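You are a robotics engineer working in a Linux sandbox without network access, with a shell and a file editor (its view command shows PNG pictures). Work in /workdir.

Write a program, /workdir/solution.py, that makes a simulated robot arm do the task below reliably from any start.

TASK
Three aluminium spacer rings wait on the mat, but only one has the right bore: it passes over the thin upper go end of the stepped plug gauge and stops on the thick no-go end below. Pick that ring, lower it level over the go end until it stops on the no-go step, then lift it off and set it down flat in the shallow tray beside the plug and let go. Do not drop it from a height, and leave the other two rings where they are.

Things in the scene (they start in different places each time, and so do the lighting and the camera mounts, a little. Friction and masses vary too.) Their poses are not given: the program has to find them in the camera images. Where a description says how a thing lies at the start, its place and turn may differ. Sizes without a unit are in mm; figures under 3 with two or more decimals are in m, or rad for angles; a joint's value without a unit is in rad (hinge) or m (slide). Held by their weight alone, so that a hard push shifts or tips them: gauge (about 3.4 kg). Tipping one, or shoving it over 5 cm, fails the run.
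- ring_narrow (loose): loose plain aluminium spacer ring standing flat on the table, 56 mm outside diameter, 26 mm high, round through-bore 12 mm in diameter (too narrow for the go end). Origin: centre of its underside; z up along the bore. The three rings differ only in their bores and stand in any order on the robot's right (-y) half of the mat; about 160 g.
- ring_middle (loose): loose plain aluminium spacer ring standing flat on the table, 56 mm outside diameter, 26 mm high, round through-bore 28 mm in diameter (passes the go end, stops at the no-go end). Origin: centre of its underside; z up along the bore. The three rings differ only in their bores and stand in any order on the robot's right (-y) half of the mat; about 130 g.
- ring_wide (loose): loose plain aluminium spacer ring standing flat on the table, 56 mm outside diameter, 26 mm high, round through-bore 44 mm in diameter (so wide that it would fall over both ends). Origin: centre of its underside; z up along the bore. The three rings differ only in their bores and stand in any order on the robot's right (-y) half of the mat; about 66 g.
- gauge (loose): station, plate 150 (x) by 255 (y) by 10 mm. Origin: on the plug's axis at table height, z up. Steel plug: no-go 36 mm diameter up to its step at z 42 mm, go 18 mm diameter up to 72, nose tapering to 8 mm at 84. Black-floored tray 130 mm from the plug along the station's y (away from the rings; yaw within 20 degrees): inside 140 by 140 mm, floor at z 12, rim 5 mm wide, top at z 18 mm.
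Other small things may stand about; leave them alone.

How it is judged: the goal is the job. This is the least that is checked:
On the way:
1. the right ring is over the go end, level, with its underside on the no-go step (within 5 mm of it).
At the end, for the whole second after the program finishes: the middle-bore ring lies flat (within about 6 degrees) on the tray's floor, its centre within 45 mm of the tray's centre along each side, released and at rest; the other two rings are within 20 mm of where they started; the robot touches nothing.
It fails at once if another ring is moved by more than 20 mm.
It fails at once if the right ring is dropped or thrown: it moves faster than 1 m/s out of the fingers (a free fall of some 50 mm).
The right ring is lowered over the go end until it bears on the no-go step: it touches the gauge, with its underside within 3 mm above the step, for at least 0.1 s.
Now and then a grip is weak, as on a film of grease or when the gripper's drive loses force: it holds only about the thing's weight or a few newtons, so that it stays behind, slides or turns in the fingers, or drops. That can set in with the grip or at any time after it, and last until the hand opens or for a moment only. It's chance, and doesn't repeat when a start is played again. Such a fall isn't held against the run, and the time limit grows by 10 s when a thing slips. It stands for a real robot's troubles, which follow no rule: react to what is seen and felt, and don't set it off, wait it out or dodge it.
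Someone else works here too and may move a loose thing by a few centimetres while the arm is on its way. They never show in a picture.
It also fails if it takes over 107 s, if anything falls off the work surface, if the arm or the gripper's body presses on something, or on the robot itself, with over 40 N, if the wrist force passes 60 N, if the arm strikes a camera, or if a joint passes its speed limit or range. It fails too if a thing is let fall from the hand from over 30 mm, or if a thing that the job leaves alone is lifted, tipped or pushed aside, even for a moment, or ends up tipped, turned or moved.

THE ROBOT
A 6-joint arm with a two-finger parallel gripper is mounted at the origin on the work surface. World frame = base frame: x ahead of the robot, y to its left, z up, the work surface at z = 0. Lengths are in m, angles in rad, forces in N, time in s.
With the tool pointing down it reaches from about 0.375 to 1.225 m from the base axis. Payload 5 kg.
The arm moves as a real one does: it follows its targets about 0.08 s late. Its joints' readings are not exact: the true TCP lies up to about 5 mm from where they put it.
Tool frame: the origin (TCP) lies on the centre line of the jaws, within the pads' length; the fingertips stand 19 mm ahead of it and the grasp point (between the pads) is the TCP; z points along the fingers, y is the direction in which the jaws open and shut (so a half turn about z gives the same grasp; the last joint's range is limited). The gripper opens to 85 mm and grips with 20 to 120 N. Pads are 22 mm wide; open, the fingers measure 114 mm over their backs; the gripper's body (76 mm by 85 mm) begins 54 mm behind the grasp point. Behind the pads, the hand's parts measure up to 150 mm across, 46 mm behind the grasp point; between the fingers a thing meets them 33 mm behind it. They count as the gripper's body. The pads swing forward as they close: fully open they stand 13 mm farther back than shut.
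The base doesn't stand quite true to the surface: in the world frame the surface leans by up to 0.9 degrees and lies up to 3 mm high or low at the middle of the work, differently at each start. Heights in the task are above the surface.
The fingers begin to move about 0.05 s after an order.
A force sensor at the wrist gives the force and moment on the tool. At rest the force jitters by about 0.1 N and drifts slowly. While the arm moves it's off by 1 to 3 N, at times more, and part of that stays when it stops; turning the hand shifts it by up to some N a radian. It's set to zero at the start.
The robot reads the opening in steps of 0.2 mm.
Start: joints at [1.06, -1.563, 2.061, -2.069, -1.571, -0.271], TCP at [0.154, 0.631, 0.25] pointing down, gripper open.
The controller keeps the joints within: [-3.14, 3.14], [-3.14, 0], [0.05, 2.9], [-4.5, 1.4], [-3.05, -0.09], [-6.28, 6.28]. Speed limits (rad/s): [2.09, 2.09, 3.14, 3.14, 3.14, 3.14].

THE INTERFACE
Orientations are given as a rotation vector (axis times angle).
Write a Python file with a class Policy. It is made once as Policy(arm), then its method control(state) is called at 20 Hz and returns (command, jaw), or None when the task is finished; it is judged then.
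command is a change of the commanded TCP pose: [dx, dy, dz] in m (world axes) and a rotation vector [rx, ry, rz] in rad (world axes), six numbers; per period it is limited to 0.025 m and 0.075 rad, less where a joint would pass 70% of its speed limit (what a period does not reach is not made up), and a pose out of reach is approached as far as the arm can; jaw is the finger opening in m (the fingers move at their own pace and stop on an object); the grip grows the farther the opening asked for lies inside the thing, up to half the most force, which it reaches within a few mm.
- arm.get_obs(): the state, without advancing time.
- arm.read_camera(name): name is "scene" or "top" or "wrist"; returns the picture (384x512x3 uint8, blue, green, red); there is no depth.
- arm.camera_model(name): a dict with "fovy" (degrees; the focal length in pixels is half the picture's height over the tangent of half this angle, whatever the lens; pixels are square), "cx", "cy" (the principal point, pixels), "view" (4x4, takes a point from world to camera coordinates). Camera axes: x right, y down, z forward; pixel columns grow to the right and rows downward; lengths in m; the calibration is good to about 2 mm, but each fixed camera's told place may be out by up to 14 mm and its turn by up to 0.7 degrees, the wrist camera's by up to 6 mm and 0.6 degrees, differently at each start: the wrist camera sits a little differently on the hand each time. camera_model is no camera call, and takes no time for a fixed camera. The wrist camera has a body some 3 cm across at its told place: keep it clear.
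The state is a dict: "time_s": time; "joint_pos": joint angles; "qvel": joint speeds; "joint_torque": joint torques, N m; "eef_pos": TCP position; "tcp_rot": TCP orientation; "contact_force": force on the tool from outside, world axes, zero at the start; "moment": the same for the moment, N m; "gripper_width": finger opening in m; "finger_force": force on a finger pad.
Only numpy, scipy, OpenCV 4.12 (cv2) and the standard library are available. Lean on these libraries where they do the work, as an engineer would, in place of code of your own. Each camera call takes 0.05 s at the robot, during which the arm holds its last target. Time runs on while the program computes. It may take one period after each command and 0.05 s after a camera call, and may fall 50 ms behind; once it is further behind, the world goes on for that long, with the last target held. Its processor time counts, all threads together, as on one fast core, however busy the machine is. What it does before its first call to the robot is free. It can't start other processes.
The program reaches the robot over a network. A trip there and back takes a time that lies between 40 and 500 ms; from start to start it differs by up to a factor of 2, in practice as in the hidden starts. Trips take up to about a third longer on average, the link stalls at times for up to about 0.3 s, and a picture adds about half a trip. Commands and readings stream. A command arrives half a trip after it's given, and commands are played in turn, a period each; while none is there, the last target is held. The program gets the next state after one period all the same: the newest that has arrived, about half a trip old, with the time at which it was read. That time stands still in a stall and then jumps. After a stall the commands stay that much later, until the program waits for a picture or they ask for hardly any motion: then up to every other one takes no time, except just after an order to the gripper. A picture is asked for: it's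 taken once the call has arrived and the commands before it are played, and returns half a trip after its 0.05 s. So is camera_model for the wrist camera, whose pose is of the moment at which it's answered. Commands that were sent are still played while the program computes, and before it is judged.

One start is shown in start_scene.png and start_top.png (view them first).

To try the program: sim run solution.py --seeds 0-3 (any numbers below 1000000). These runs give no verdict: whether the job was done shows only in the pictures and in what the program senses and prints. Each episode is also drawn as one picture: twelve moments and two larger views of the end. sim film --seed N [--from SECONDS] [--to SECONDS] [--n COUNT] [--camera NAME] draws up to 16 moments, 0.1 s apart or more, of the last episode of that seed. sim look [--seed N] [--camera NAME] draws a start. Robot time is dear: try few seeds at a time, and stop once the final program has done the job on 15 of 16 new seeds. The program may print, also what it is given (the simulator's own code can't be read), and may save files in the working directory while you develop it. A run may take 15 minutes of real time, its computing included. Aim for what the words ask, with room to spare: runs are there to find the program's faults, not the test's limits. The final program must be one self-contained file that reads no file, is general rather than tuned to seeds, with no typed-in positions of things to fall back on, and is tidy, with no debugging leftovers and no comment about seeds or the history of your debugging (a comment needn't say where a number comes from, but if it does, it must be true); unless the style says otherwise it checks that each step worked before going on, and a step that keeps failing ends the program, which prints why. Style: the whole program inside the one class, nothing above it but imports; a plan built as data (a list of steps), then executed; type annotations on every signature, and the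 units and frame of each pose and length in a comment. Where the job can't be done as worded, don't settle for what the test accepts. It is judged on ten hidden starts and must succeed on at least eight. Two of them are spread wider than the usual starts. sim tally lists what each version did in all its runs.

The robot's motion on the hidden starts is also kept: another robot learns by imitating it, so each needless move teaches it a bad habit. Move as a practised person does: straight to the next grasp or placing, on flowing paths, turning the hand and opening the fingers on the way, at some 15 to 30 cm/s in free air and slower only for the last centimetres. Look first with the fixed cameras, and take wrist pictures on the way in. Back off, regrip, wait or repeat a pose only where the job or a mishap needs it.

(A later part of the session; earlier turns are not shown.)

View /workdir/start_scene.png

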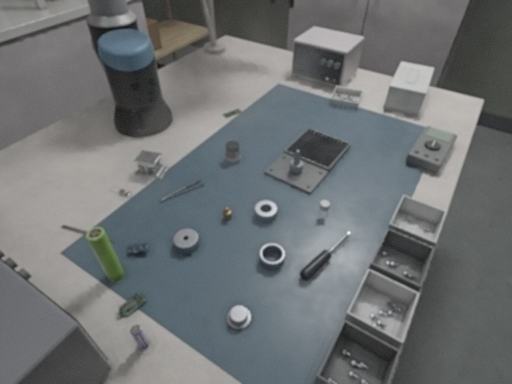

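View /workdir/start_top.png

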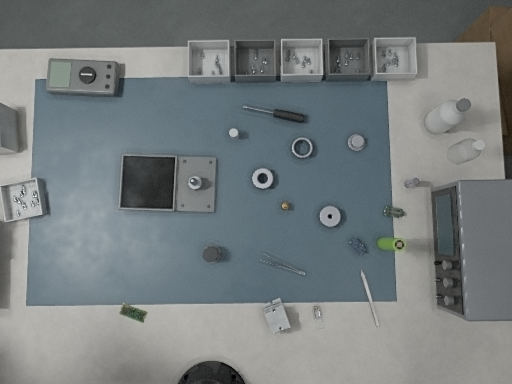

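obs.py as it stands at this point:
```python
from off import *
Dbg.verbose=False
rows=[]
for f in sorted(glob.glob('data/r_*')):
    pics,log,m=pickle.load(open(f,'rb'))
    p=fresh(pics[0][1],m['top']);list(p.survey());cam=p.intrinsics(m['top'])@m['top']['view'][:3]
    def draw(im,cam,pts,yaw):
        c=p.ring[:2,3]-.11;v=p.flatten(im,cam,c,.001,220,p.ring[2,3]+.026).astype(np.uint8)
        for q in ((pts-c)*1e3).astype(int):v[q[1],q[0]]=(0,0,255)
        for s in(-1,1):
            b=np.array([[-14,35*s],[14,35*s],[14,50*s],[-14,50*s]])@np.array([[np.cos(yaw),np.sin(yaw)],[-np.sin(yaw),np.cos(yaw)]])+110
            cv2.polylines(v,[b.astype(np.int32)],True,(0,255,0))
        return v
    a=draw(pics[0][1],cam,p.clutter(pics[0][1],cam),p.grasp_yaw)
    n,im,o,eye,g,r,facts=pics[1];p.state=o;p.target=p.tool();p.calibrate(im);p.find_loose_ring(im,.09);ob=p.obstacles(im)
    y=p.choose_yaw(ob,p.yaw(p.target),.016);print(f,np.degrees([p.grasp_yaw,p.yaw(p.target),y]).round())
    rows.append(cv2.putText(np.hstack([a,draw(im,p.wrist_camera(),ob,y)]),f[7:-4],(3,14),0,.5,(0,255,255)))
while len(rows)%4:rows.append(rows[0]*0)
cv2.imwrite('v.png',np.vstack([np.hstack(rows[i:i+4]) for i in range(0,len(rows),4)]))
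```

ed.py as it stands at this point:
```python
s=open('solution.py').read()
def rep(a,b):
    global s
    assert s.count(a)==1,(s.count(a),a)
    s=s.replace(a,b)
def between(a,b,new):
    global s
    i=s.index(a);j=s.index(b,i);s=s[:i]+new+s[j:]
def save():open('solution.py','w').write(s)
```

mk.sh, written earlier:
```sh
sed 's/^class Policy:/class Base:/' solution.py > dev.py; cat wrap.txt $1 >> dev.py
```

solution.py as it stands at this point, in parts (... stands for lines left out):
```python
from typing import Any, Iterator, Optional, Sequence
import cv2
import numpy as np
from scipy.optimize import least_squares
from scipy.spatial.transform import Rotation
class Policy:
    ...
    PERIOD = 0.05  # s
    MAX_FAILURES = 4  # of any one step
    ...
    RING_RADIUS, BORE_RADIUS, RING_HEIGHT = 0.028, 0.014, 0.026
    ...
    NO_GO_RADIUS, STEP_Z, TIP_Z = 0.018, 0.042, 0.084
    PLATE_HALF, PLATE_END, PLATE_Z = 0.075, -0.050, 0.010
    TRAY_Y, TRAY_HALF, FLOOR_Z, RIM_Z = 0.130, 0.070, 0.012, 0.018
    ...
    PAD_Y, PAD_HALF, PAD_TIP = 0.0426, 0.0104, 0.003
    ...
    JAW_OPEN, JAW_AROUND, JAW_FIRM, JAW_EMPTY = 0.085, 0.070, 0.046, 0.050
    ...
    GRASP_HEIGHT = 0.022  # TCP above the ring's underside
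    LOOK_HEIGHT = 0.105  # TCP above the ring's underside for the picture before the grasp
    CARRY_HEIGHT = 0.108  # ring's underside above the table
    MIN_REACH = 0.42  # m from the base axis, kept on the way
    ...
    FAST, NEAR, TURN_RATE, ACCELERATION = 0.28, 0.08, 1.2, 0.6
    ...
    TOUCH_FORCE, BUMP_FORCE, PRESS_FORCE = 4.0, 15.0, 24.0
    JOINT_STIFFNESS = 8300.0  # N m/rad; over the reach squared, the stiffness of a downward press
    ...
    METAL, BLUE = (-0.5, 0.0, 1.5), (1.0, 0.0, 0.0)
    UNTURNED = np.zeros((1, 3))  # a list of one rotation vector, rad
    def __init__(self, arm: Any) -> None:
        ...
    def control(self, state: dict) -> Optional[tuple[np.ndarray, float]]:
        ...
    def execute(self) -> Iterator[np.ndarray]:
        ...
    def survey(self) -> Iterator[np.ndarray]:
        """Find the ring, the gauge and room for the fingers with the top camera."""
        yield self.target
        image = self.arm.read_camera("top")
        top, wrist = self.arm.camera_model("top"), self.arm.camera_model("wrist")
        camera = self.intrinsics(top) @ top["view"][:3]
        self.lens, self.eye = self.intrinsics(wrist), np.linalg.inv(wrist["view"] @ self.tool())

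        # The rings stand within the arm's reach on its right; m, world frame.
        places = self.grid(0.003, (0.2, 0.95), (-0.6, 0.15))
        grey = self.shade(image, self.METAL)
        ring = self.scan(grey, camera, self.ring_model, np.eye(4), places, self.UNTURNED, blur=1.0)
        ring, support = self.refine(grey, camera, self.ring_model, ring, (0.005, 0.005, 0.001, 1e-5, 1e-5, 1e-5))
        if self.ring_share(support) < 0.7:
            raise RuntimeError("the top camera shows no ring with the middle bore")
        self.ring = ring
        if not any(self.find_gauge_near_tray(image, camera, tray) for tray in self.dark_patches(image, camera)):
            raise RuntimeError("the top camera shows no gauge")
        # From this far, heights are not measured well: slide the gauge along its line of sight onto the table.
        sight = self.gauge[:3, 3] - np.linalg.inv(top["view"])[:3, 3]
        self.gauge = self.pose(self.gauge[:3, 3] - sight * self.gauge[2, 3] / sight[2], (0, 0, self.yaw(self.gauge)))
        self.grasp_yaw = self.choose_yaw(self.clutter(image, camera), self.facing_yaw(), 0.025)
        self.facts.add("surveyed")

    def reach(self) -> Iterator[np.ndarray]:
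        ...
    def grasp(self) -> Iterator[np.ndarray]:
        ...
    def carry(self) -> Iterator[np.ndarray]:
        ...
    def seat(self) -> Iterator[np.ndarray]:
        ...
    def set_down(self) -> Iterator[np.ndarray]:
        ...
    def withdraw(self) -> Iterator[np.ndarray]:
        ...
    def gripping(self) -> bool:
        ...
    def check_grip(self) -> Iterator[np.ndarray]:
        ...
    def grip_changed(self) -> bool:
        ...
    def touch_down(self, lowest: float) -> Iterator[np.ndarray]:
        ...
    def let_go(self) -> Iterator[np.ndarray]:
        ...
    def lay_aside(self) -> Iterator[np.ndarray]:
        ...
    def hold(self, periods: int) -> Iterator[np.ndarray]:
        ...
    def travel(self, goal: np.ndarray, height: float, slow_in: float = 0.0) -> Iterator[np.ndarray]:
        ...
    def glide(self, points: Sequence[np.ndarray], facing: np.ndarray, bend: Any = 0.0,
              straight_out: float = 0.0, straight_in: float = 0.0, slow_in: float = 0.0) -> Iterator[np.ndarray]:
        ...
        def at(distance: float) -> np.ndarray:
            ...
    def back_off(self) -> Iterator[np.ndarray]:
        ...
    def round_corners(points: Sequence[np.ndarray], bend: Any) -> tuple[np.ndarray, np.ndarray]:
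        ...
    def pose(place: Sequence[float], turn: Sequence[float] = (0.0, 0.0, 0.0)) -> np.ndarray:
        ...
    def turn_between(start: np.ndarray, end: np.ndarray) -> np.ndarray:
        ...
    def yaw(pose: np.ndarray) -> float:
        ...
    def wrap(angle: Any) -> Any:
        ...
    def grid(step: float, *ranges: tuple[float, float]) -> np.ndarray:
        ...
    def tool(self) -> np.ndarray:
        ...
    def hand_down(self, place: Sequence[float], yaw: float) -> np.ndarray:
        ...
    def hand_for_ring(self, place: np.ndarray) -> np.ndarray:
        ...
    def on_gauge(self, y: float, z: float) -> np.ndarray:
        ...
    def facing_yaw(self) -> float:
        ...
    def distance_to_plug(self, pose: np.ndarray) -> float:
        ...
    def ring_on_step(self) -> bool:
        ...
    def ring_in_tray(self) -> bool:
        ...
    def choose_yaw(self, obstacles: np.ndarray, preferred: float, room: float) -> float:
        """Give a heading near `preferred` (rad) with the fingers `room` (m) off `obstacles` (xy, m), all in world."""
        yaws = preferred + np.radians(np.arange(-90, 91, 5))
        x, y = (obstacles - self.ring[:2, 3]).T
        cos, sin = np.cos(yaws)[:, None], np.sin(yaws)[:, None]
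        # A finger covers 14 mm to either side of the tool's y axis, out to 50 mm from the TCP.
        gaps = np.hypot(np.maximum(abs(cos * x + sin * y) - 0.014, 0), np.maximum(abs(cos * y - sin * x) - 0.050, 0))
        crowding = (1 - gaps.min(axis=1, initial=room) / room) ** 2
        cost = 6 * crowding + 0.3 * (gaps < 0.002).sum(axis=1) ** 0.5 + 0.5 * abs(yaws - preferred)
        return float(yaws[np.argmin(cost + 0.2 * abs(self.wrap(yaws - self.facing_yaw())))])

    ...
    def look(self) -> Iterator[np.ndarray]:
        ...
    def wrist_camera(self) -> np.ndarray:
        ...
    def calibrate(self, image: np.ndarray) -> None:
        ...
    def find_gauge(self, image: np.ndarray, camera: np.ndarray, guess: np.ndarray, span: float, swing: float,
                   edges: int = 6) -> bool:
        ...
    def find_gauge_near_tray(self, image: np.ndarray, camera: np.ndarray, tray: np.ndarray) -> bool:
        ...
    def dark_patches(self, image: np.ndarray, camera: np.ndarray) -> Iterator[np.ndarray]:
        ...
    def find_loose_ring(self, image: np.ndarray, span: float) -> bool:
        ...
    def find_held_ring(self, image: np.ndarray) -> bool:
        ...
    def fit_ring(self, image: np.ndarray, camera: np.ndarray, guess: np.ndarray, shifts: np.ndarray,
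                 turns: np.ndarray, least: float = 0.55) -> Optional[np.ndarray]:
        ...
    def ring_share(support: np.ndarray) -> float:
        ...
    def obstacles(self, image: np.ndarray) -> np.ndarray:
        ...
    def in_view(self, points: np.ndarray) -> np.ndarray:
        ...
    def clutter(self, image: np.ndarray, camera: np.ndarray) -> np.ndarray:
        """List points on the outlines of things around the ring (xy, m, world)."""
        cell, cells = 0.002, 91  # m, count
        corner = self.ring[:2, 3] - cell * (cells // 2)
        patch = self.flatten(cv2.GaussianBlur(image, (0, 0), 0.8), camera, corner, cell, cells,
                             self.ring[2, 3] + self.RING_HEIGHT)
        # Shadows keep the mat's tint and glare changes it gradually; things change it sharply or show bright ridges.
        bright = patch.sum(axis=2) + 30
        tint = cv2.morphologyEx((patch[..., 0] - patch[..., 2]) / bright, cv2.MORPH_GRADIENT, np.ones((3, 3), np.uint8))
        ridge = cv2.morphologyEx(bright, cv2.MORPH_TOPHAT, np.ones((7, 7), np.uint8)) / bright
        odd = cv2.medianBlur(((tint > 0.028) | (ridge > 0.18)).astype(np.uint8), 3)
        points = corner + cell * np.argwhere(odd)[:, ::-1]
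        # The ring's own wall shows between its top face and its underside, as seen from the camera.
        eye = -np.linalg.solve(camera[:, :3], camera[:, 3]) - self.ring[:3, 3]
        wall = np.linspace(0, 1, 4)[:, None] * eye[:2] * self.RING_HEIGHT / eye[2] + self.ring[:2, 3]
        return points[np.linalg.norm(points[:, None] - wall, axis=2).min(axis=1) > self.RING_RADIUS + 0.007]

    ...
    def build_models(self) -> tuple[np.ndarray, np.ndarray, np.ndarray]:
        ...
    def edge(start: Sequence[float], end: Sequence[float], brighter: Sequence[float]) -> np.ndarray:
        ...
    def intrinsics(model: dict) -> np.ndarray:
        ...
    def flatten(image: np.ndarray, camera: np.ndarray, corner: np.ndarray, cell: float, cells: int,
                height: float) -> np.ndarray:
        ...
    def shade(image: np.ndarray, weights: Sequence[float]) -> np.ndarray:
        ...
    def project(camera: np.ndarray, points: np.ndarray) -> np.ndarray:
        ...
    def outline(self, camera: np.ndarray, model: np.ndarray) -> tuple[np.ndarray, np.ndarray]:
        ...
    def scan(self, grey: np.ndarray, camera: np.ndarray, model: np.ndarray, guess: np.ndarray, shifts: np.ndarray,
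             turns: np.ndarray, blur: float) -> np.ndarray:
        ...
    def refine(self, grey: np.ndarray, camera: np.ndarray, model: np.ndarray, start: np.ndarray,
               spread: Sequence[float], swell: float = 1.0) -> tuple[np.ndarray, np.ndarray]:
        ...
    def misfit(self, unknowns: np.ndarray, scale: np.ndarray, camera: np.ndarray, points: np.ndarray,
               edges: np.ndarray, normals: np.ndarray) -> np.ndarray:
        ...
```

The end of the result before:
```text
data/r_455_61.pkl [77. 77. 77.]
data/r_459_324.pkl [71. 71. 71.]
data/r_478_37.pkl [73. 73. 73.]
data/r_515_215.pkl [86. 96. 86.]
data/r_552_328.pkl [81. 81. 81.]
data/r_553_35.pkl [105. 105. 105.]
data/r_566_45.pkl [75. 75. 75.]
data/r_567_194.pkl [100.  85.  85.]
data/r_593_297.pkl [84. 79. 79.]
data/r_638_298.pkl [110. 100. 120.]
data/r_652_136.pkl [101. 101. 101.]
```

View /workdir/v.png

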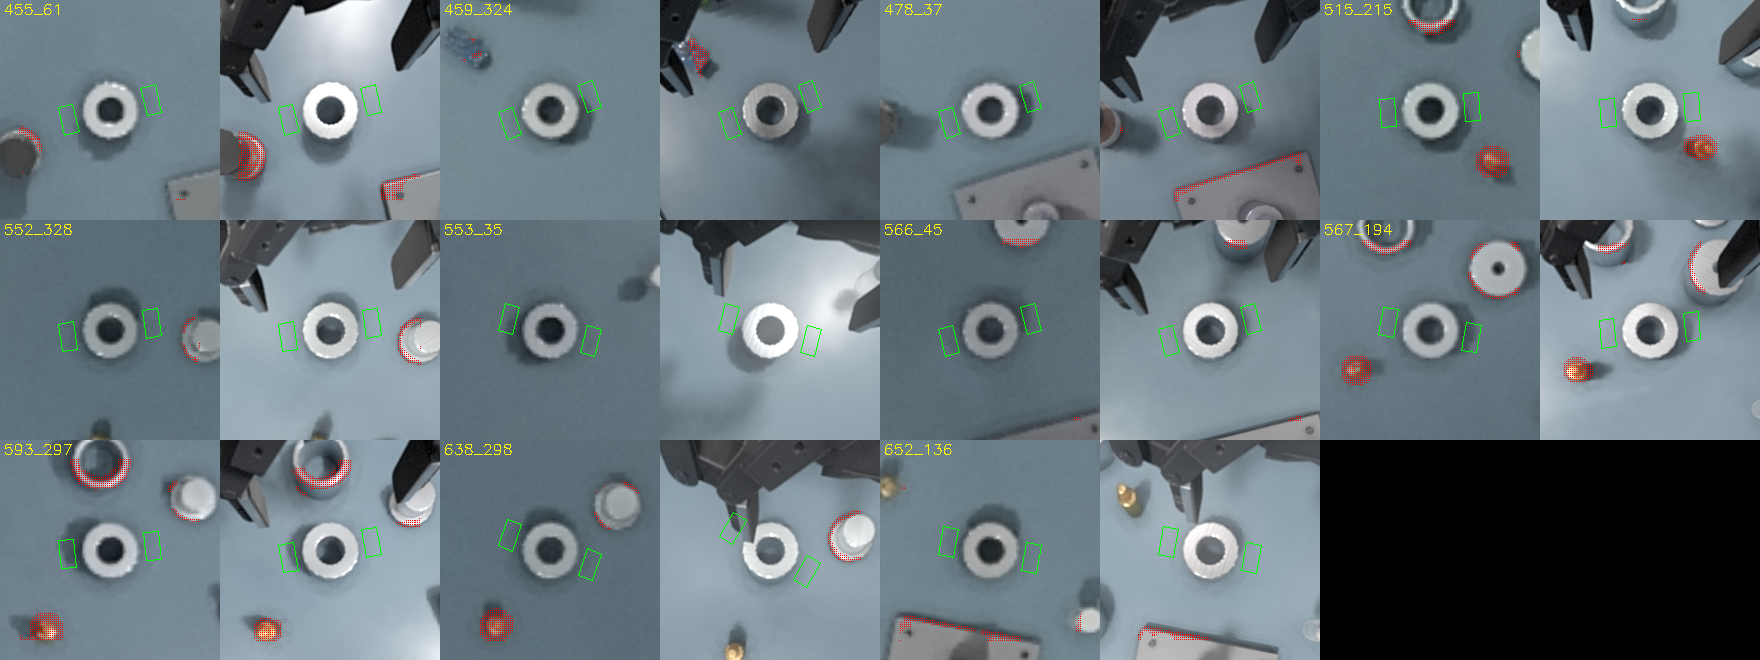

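```bash
cd /workdir; sed -i 's/tint > 0.028/tint > 0.017/' solution.py; python3 obs.py
```

View /workdir/v.png

```text
data/r_455_61.pkl [72. 77. 77.]
data/r_459_324.pkl [31. 71. 71.]
data/r_478_37.pkl [73. 73. 73.]
data/r_515_215.pkl [86. 96. 86.]
data/r_552_328.pkl [56. 81. 81.]
data/r_553_35.pkl [105. 105. 105.]
data/r_566_45.pkl [75. 75. 75.]
data/r_567_194.pkl [100.  85.  85.]
data/r_593_297.pkl [89. 79. 79.]
data/r_638_298.pkl [110. 100. 120.]
data/r_652_136.pkl [101. 101. 101.]
```

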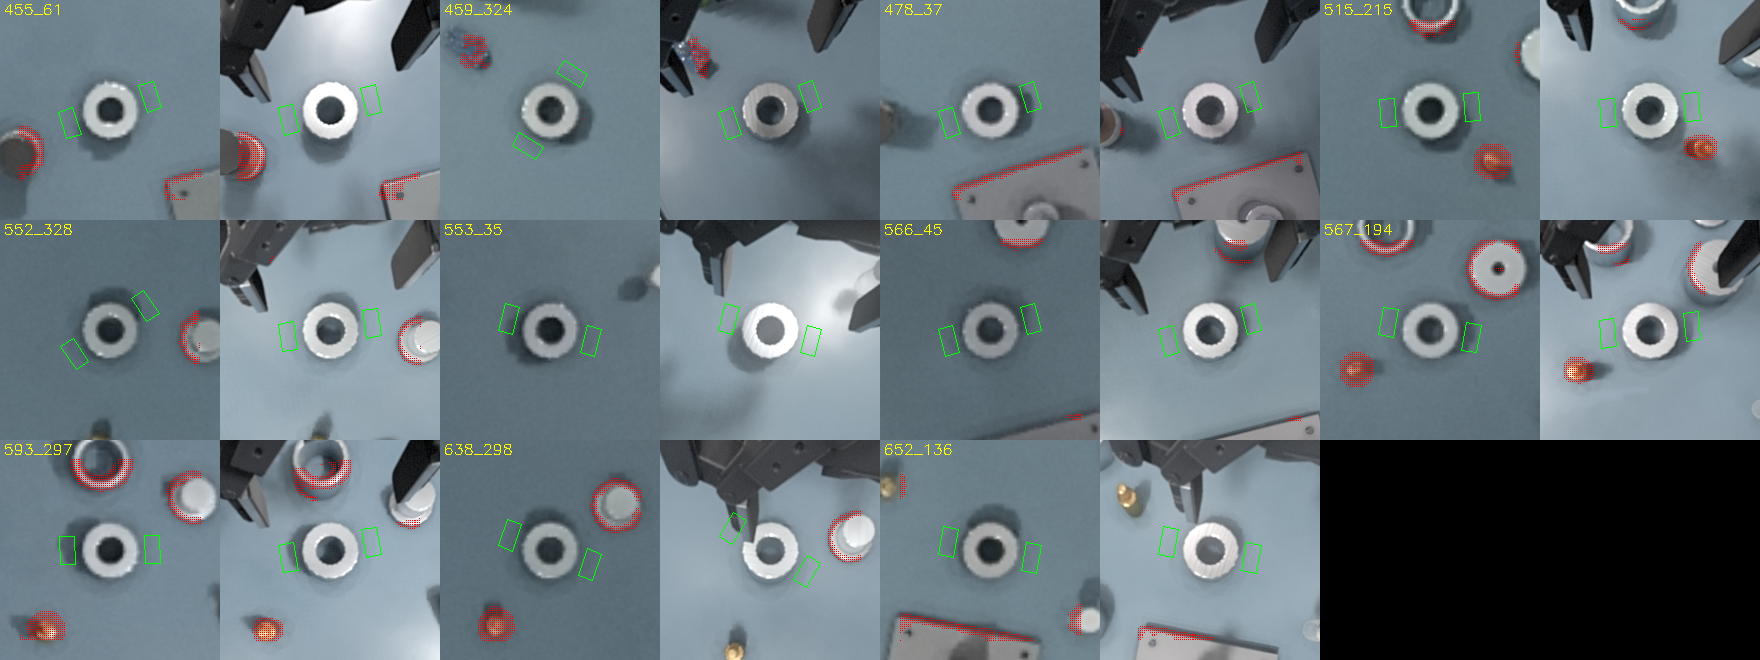

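```bash
cd /workdir; python3 - <<'E'
from ed import *
rep("tint > 0.017","tint > 0.018")
rep("self.facing_yaw(), 0.025)","self.facing_yaw(), 0.022)")
rep("""        crowding = (1 - gaps.min(axis=1, initial=room) / room) ** 2
        cost = 6 * crowding + 0.3 * (gaps < 0.002).sum(axis=1) ** 0.5 + 0.5 * abs(yaws - preferred)
        return float(yaws[np.argmin(cost + 0.2 * abs(self.wrap(yaws - self.facing_yaw())))])
""","""        gap = np.sort(np.c_[gaps, np.full((len(yaws), 4), room)], axis=1)[:, 3]  # passes over three stray points
        crowding = 6 * (1 - gap / room) ** 2 + 0.3 * np.sqrt((gaps < 0.002).sum(axis=1))
        turning = 0.5 * abs(yaws - preferred) + 0.2 * abs(self.wrap(yaws - self.facing_yaw()))
        return float(yaws[np.argmin(crowding + turning)])
""")
save()
E
cat > injA.txt <<'E'
    n=0
    def inject(s,c):
        if c is not None and s.cur.startswith('set it') and s.n<8:s.n+=1;return c[0],.062
        return c
E
cat > injC.txt <<'E'
    once=False
    SPOT=(.048,.040)
    def seat(s):
        if s.once:yield from super().seat();return
        s.once=True;s.facts.discard('aligned')
        g=s.hand_for_ring((s.gauge@(*s.SPOT,.021,1))[:3]);yield from s.travel(g,.13,.02)
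        yield from s.let_go();yield from s.glide([g[:3,3]+(0,0,.09)],g)
        s.ring=s.pose(s.ring[:3,3]*(1,1,0)+(-.02,-.03,s.gauge[2,3]));raise RuntimeError('INJECTED')
E
cat > injD.txt <<'E'
    TOUCH_FORCE=99
    def let_go(s):
        s.TOUCH_FORCE=4.;yield from super().let_go()
E
sh mk.sh injA.txt; sim run dev.py --seeds 15; sh mk.sh injC.txt; sim run dev.py --seeds 16;  sh mk.sh injD.txt; sim run dev.py --seeds 17
```

```text
seed 15: ran (24.08 s, 0.28 s of it while the program computed)
  peaks (forces smoothed over 0.04 s; joint_speed as a share of its limit): {'wrist_N': 35.79, 'joint_speed': 0.33}
  printed:
    [0.00] survey the bench tcp [154.4 631.4 250.3] yaw 76 w 85.3 f 0.0
          ring [ 559.9 -332.8   -0.3] tilt [ 0. -0.] yaw 0 [100 100]
          gauge [ 922.4 -249.9   23.4] tilt [-0.   0.1] yaw 1 [10 16  6 12 15  4  0  0 11  0 11]
          gauge [ 806.2 -239.2   10.4] tilt [-0. -0.] yaw -13 [ 4 13  8  5  8  0  5  0  3  2  3]
          gauge [ 923.4 -254.2    2. ] tilt [0. 0.] yaw 11 [4 8 6 4 2 5 0 0 3 1 5]
          gauge [636.4  99.    0.7] tilt [ 0.  -0.2] yaw -18 [16 16 16 16 16 16 15 16 16 16 16]
    [0.00] reach for the ring tcp [154.4 631.4 250.3] yaw 76 w 85.3 f 0.0
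    TAG 560_333
          pads [-0.1 -5.8 -1.8] tilt [-0.  0.] yaw 0 [16 15 16 16  0 16]
          ring [ 560.9 -340.    -3.4] tilt [-0.8  1.8] yaw 0 [ 97 100]
    [5.95] grasp the ring tcp [ 554.3 -349.9  104.7] yaw 72 w 84.9 f 0.0
    [7.72] carry it to the station tcp [ 560.6 -339.    20. ] yaw 72 w 54.7 f 60.7
          gauge [636.3  93.4   2.8] tilt [-0.2 -0.8] yaw -18 [ 3 16  8 16  8 16 13  9  0  9  0]
          ring [629.9  77.9 107.6] tilt [2.2 2.3] yaw 72 [60 95]
          held [-0.  0. 22.] -> [-0.   1.1 23.1] True
    [10.90] seat it on the no-go step tcp [629.7  78.3 130. ] yaw 72 w 54.7 f 63.2
          touch True -2.2 mm below start, 1.07s F [-10.2   0.   18.3] f 64.9
    [13.07] set it down in the tray tcp [635.2  93.1  66. ] yaw 72 w 54.7 f 64.9
    13.9 s: could not set it down in the tray: the ring slipped out of the fingers
    [13.91] reach for the ring tcp [635.2  93.1 102.9] yaw 72 w 47.7 f 0.0
          gauge [636.7  93.5   2.7] tilt [-0.1 -0.9] yaw -18 [ 8 16  8 16  8 16 15  8  0  8  0]
          ring [636.3  93.3  45.8] tilt [0.4 0.6] yaw 0 [ 72 100]
    [15.01] grasp the ring tcp [629.8  76.  115.8] yaw 72 w 69.9 f 0.0
    [16.47] carry it to the station tcp [636.4  93.7  68.8] yaw 72 w 54.7 f 60.2
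          gauge [635.2  93.7   5.6] tilt [-0.  -0.4] yaw -19 [ 1  0 16  5 16  5 11 15 16 14 16]
          ring [670.7 192.6 110.3] tilt [0.9 1.7] yaw 72 [67 97]
          held [ 0. -0. 22.] -> [ 0.   0.8 23.4] True
    [18.27] set it down in the tray tcp [670.5 194.2 134.8] yaw 72 w 54.5 f 63.2
          touch True -4.2 mm below start, 1.45s F [-12.3  -2.9  21.9] f 65.1
    [21.23] withdraw and check tcp [676.  217.1  39.7] yaw 72 w 59.3 f 0.0
          gauge [635.2  94.    7.1] tilt [ 0.2 -0.1] yaw -19 [ 0  1 12 14 13 13  0 12 16 11 16]
          ring [676.7 215.6  16.9] tilt [-1.1  0.4] yaw 0 [100 100]
    22.6 s: the ring is gauged and lies in the tray.
seed 15 drawn, picture: /workdir/pics/film_18_15.png
1 run
seed 16: ran (25.06 s, 0.21 s of it while the program computed)
  peaks (forces smoothed over 0.04 s; joint_speed as a share of its limit): {'wrist_N': 24.43, 'joint_speed': 0.33}; upsets: ['ring_middle was moved 20 mm at 3.3 s']
  printed:
    [0.00] survey the bench tcp [154.4 631.4 250.3] yaw 76 w 85.3 f 0.0
          ring [527.4 -90.5  -0.3] tilt [0. 0.] yaw 0 [100 100]
          gauge [471.8 132.6  -7.9] tilt [0.  0.1] yaw -6 [16 16 16 16 16 16 16 16 16 16 16]
    [0.00] reach for the ring tcp [154.4 631.4 250.3] yaw 76 w 85.3 f 0.0
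    TAG 527_90
          pads [-4.  -1.5 -1.4] tilt [-0.  0.] yaw 0 [16 16 16 16  1 16]
          ring [557.  -85.1   3.6] tilt [0.5 1.7] yaw 0 [100 100]
    [4.69] grasp the ring tcp [ 525.4 -108.4  104.7] yaw 84 w 84.9 f 0.0
    [6.47] carry it to the station tcp [557.1 -84.3  26.7] yaw 84 w 53.4 f 62.8
          gauge [481.  142.    3.1] tilt [ 0.1 -0.3] yaw -6 [ 6 16  7 16  7 12 15  7  0  7  0]
          ring [469.1 108.9 108.7] tilt [0.2 1.3] yaw 84 [80 87]
          held [ 0. -0. 22.] -> [ 0.   0.3 21.9] True
    [8.71] seat it on the no-go step tcp [468.9 109.  130. ] yaw 84 w 53.4 f 63.0
    11.4 s: could not seat it on the no-go step: INJECTED
    [11.43] reach for the ring tcp [532.8 176.5 136.1] yaw 84 w 69.9 f 0.0
          gauge [480.6 142.    3.7] tilt [-0.2  0.1] yaw -6 [14 16  9 12  9 12  9  9  0  7  0]
          ring [533.3 176.   17.3] tilt [-0.3 -8.6] yaw 0 [100 100]
    [12.59] grasp the ring tcp [511.1 128.6 117.1] yaw 84 w 69.9 f 0.0
    [14.34] carry it to the station tcp [533.2 172.7  39.7] yaw 89 w 53.4 f 62.7
          gauge [480.9 141.7   3.3] tilt [ 0.1 -0.2] yaw -6 [ 8 16  8 16  8 16 15  9  0  9  0]
          ring [480.4 120.4 111.4] tilt [-0.5 -0.4] yaw 89 [82 95]
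          held [ 0.  0. 22.] -> [ 0.   0.4 22.6] True
    [16.12] seat it on the no-go step tcp [479.8 120.2 133.7] yaw 89 w 53.4 f 62.9
          touch True -1.3 mm below start, 1.00s F [-6.6  1.6 14.2] f 64.3
    [18.33] set it down in the tray tcp [480.6 141.5  67.3] yaw 89 w 53.4 f 64.3
          touch True -3.8 mm below start, 1.85s F [-8.   1.1 17. ] f 64.6
    [22.28] withdraw and check tcp [494.4 270.9  36.9] yaw 89 w 61.6 f 0.0
          gauge [479.4 142.2   6. ] tilt [0.  0.4] yaw -6 [ 0  0 16 13 16 12  9 16 16 14 16]
          ring [495.5 271.2  14.9] tilt [-0.4  1.3] yaw 0 [100 100]
    23.6 s: the ring is gauged and lies in the tray.
seed 16 drawn, picture: /workdir/pics/film_19_16.png
1 run
seed 17: ran (29.8 s, 0.18 s of it while the program computed)
  peaks (forces smoothed over 0.04 s; joint_speed as a share of its limit): {'wrist_N': 30.41, 'joint_speed': 0.33}
  printed:
    [0.00] survey the bench tcp [154.4 631.4 250.3] yaw 76 w 85.3 f 0.0
          ring [ 404.9 -281.6   -0.4] tilt [-0. -0.] yaw 0 [100 100]
          gauge [424.1  28.8  -1.4] tilt [-0.  -0.2] yaw -5 [16 16 16 16 16 16 16 16 16 16 16]
    [0.00] reach for the ring tcp [154.4 631.4 250.3] yaw 76 w 85.3 f 0.0
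    TAG 405_282
          pads [ 2.9 -1.6 -2.2] tilt [-0.  0.] yaw 0 [16 16 16 16 16  0]
          ring [ 421.5 -295.4   -0.5] tilt [-0.2  0.1] yaw 0 [100 100]
    [5.74] grasp the ring tcp [ 403.2 -299.5  104.6] yaw 85 w 84.9 f 0.0
    [7.54] carry it to the station tcp [ 421.4 -295.4   22.1] yaw 85 w 53.8 f 62.1
          gauge [440.3  16.3   4.7] tilt [-0.1 -0.9] yaw -6 [ 6 16  9 16  9 16 16  9  0  9  0]
          ring [423.7   7.1 107.8] tilt [-2.4  0.4] yaw 85 [67 72]
          held [ 0. -0. 22.] -> [ 0.   0.6 22.4] True
    [10.26] seat it on the no-go step tcp [422.    6.8 130. ] yaw 85 w 53.8 f 63.1
    10.7 s: could not seat it on the no-go step: the grip changed, so the ring may have moved in the fingers
    [10.67] carry it to the station tcp [436.7  14.2 126.4] yaw 85 w 53.2 f 70.3
          gauge [440.3  16.5   3.6] tilt [-0.2 -1.1] yaw -6 [ 6 16  7 16  7 16 16  7  0  7  0]
          ring [438.8  -6.9 112.8] tilt [-1.  1.] yaw 85 [60 72]
          held [ 0.   0.6 22.4] -> [ 0.   0.6 23.7] True
    [11.83] seat it on the no-go step tcp [438.   -7.4 135.1] yaw 85 w 53.2 f 70.3
          touch False -2.0 mm below start, 3.02s F [-11.3   3.8  28.1] f 73.7
    16.5 s: could not seat it on the no-go step: the step was not felt; the ring may have slid in the fingers
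    [16.49] reach for the ring tcp [439.6  15.7  68. ] yaw 85 w 65.0 f 0.0
          gauge [440.8  16.2   3.6] tilt [-0.2 -1. ] yaw -6 [13 16  9 16  9 16 16  9  0  9  0]
          ring [442.   13.8  43.2] tilt [-2.5  3.6] yaw 0 [100  97]
    [18.01] grasp the ring tcp [438.5  -2.2 149.3] yaw 85 w 69.9 f 0.0
    [19.71] carry it to the station tcp [440.8  15.6  67.4] yaw 85 w 53.4 f 61.7
          gauge [439.6  16.4   6.6] tilt [-0.1 -0.4] yaw -6 [ 0  1 16  5 16  9  7 15 16 14 16]
          ring [450.7 124.7 117.1] tilt [ 0.4 -2.6] yaw 85 [57 82]
          held [-0.  0. 22.] -> [-0.   0.5 21.8] True
    [21.67] set it down in the tray tcp [450.8 121.8 135.9] yaw 85 w 53.4 f 63.0
          touch True -5.1 mm below start, 3.57s F [-12.4  -1.   22.9] f 65.6
    [26.82] withdraw and check tcp [451.9 145.8  38.7] yaw 85 w 59.3 f 0.0
          gauge [438.9  16.6   7.2] tilt [-0.1 -0.2] yaw -6 [ 0  0 13 14 13 11  7 16 16 12 16]
          ring [453.7 145.5  17. ] tilt [-2.1 -0.1] yaw 0 [100 100]
    28.3 s: the ring is gauged and lies in the tray.
seed 17 drawn, picture: /workdir/pics/film_20_17.png
1 run
```

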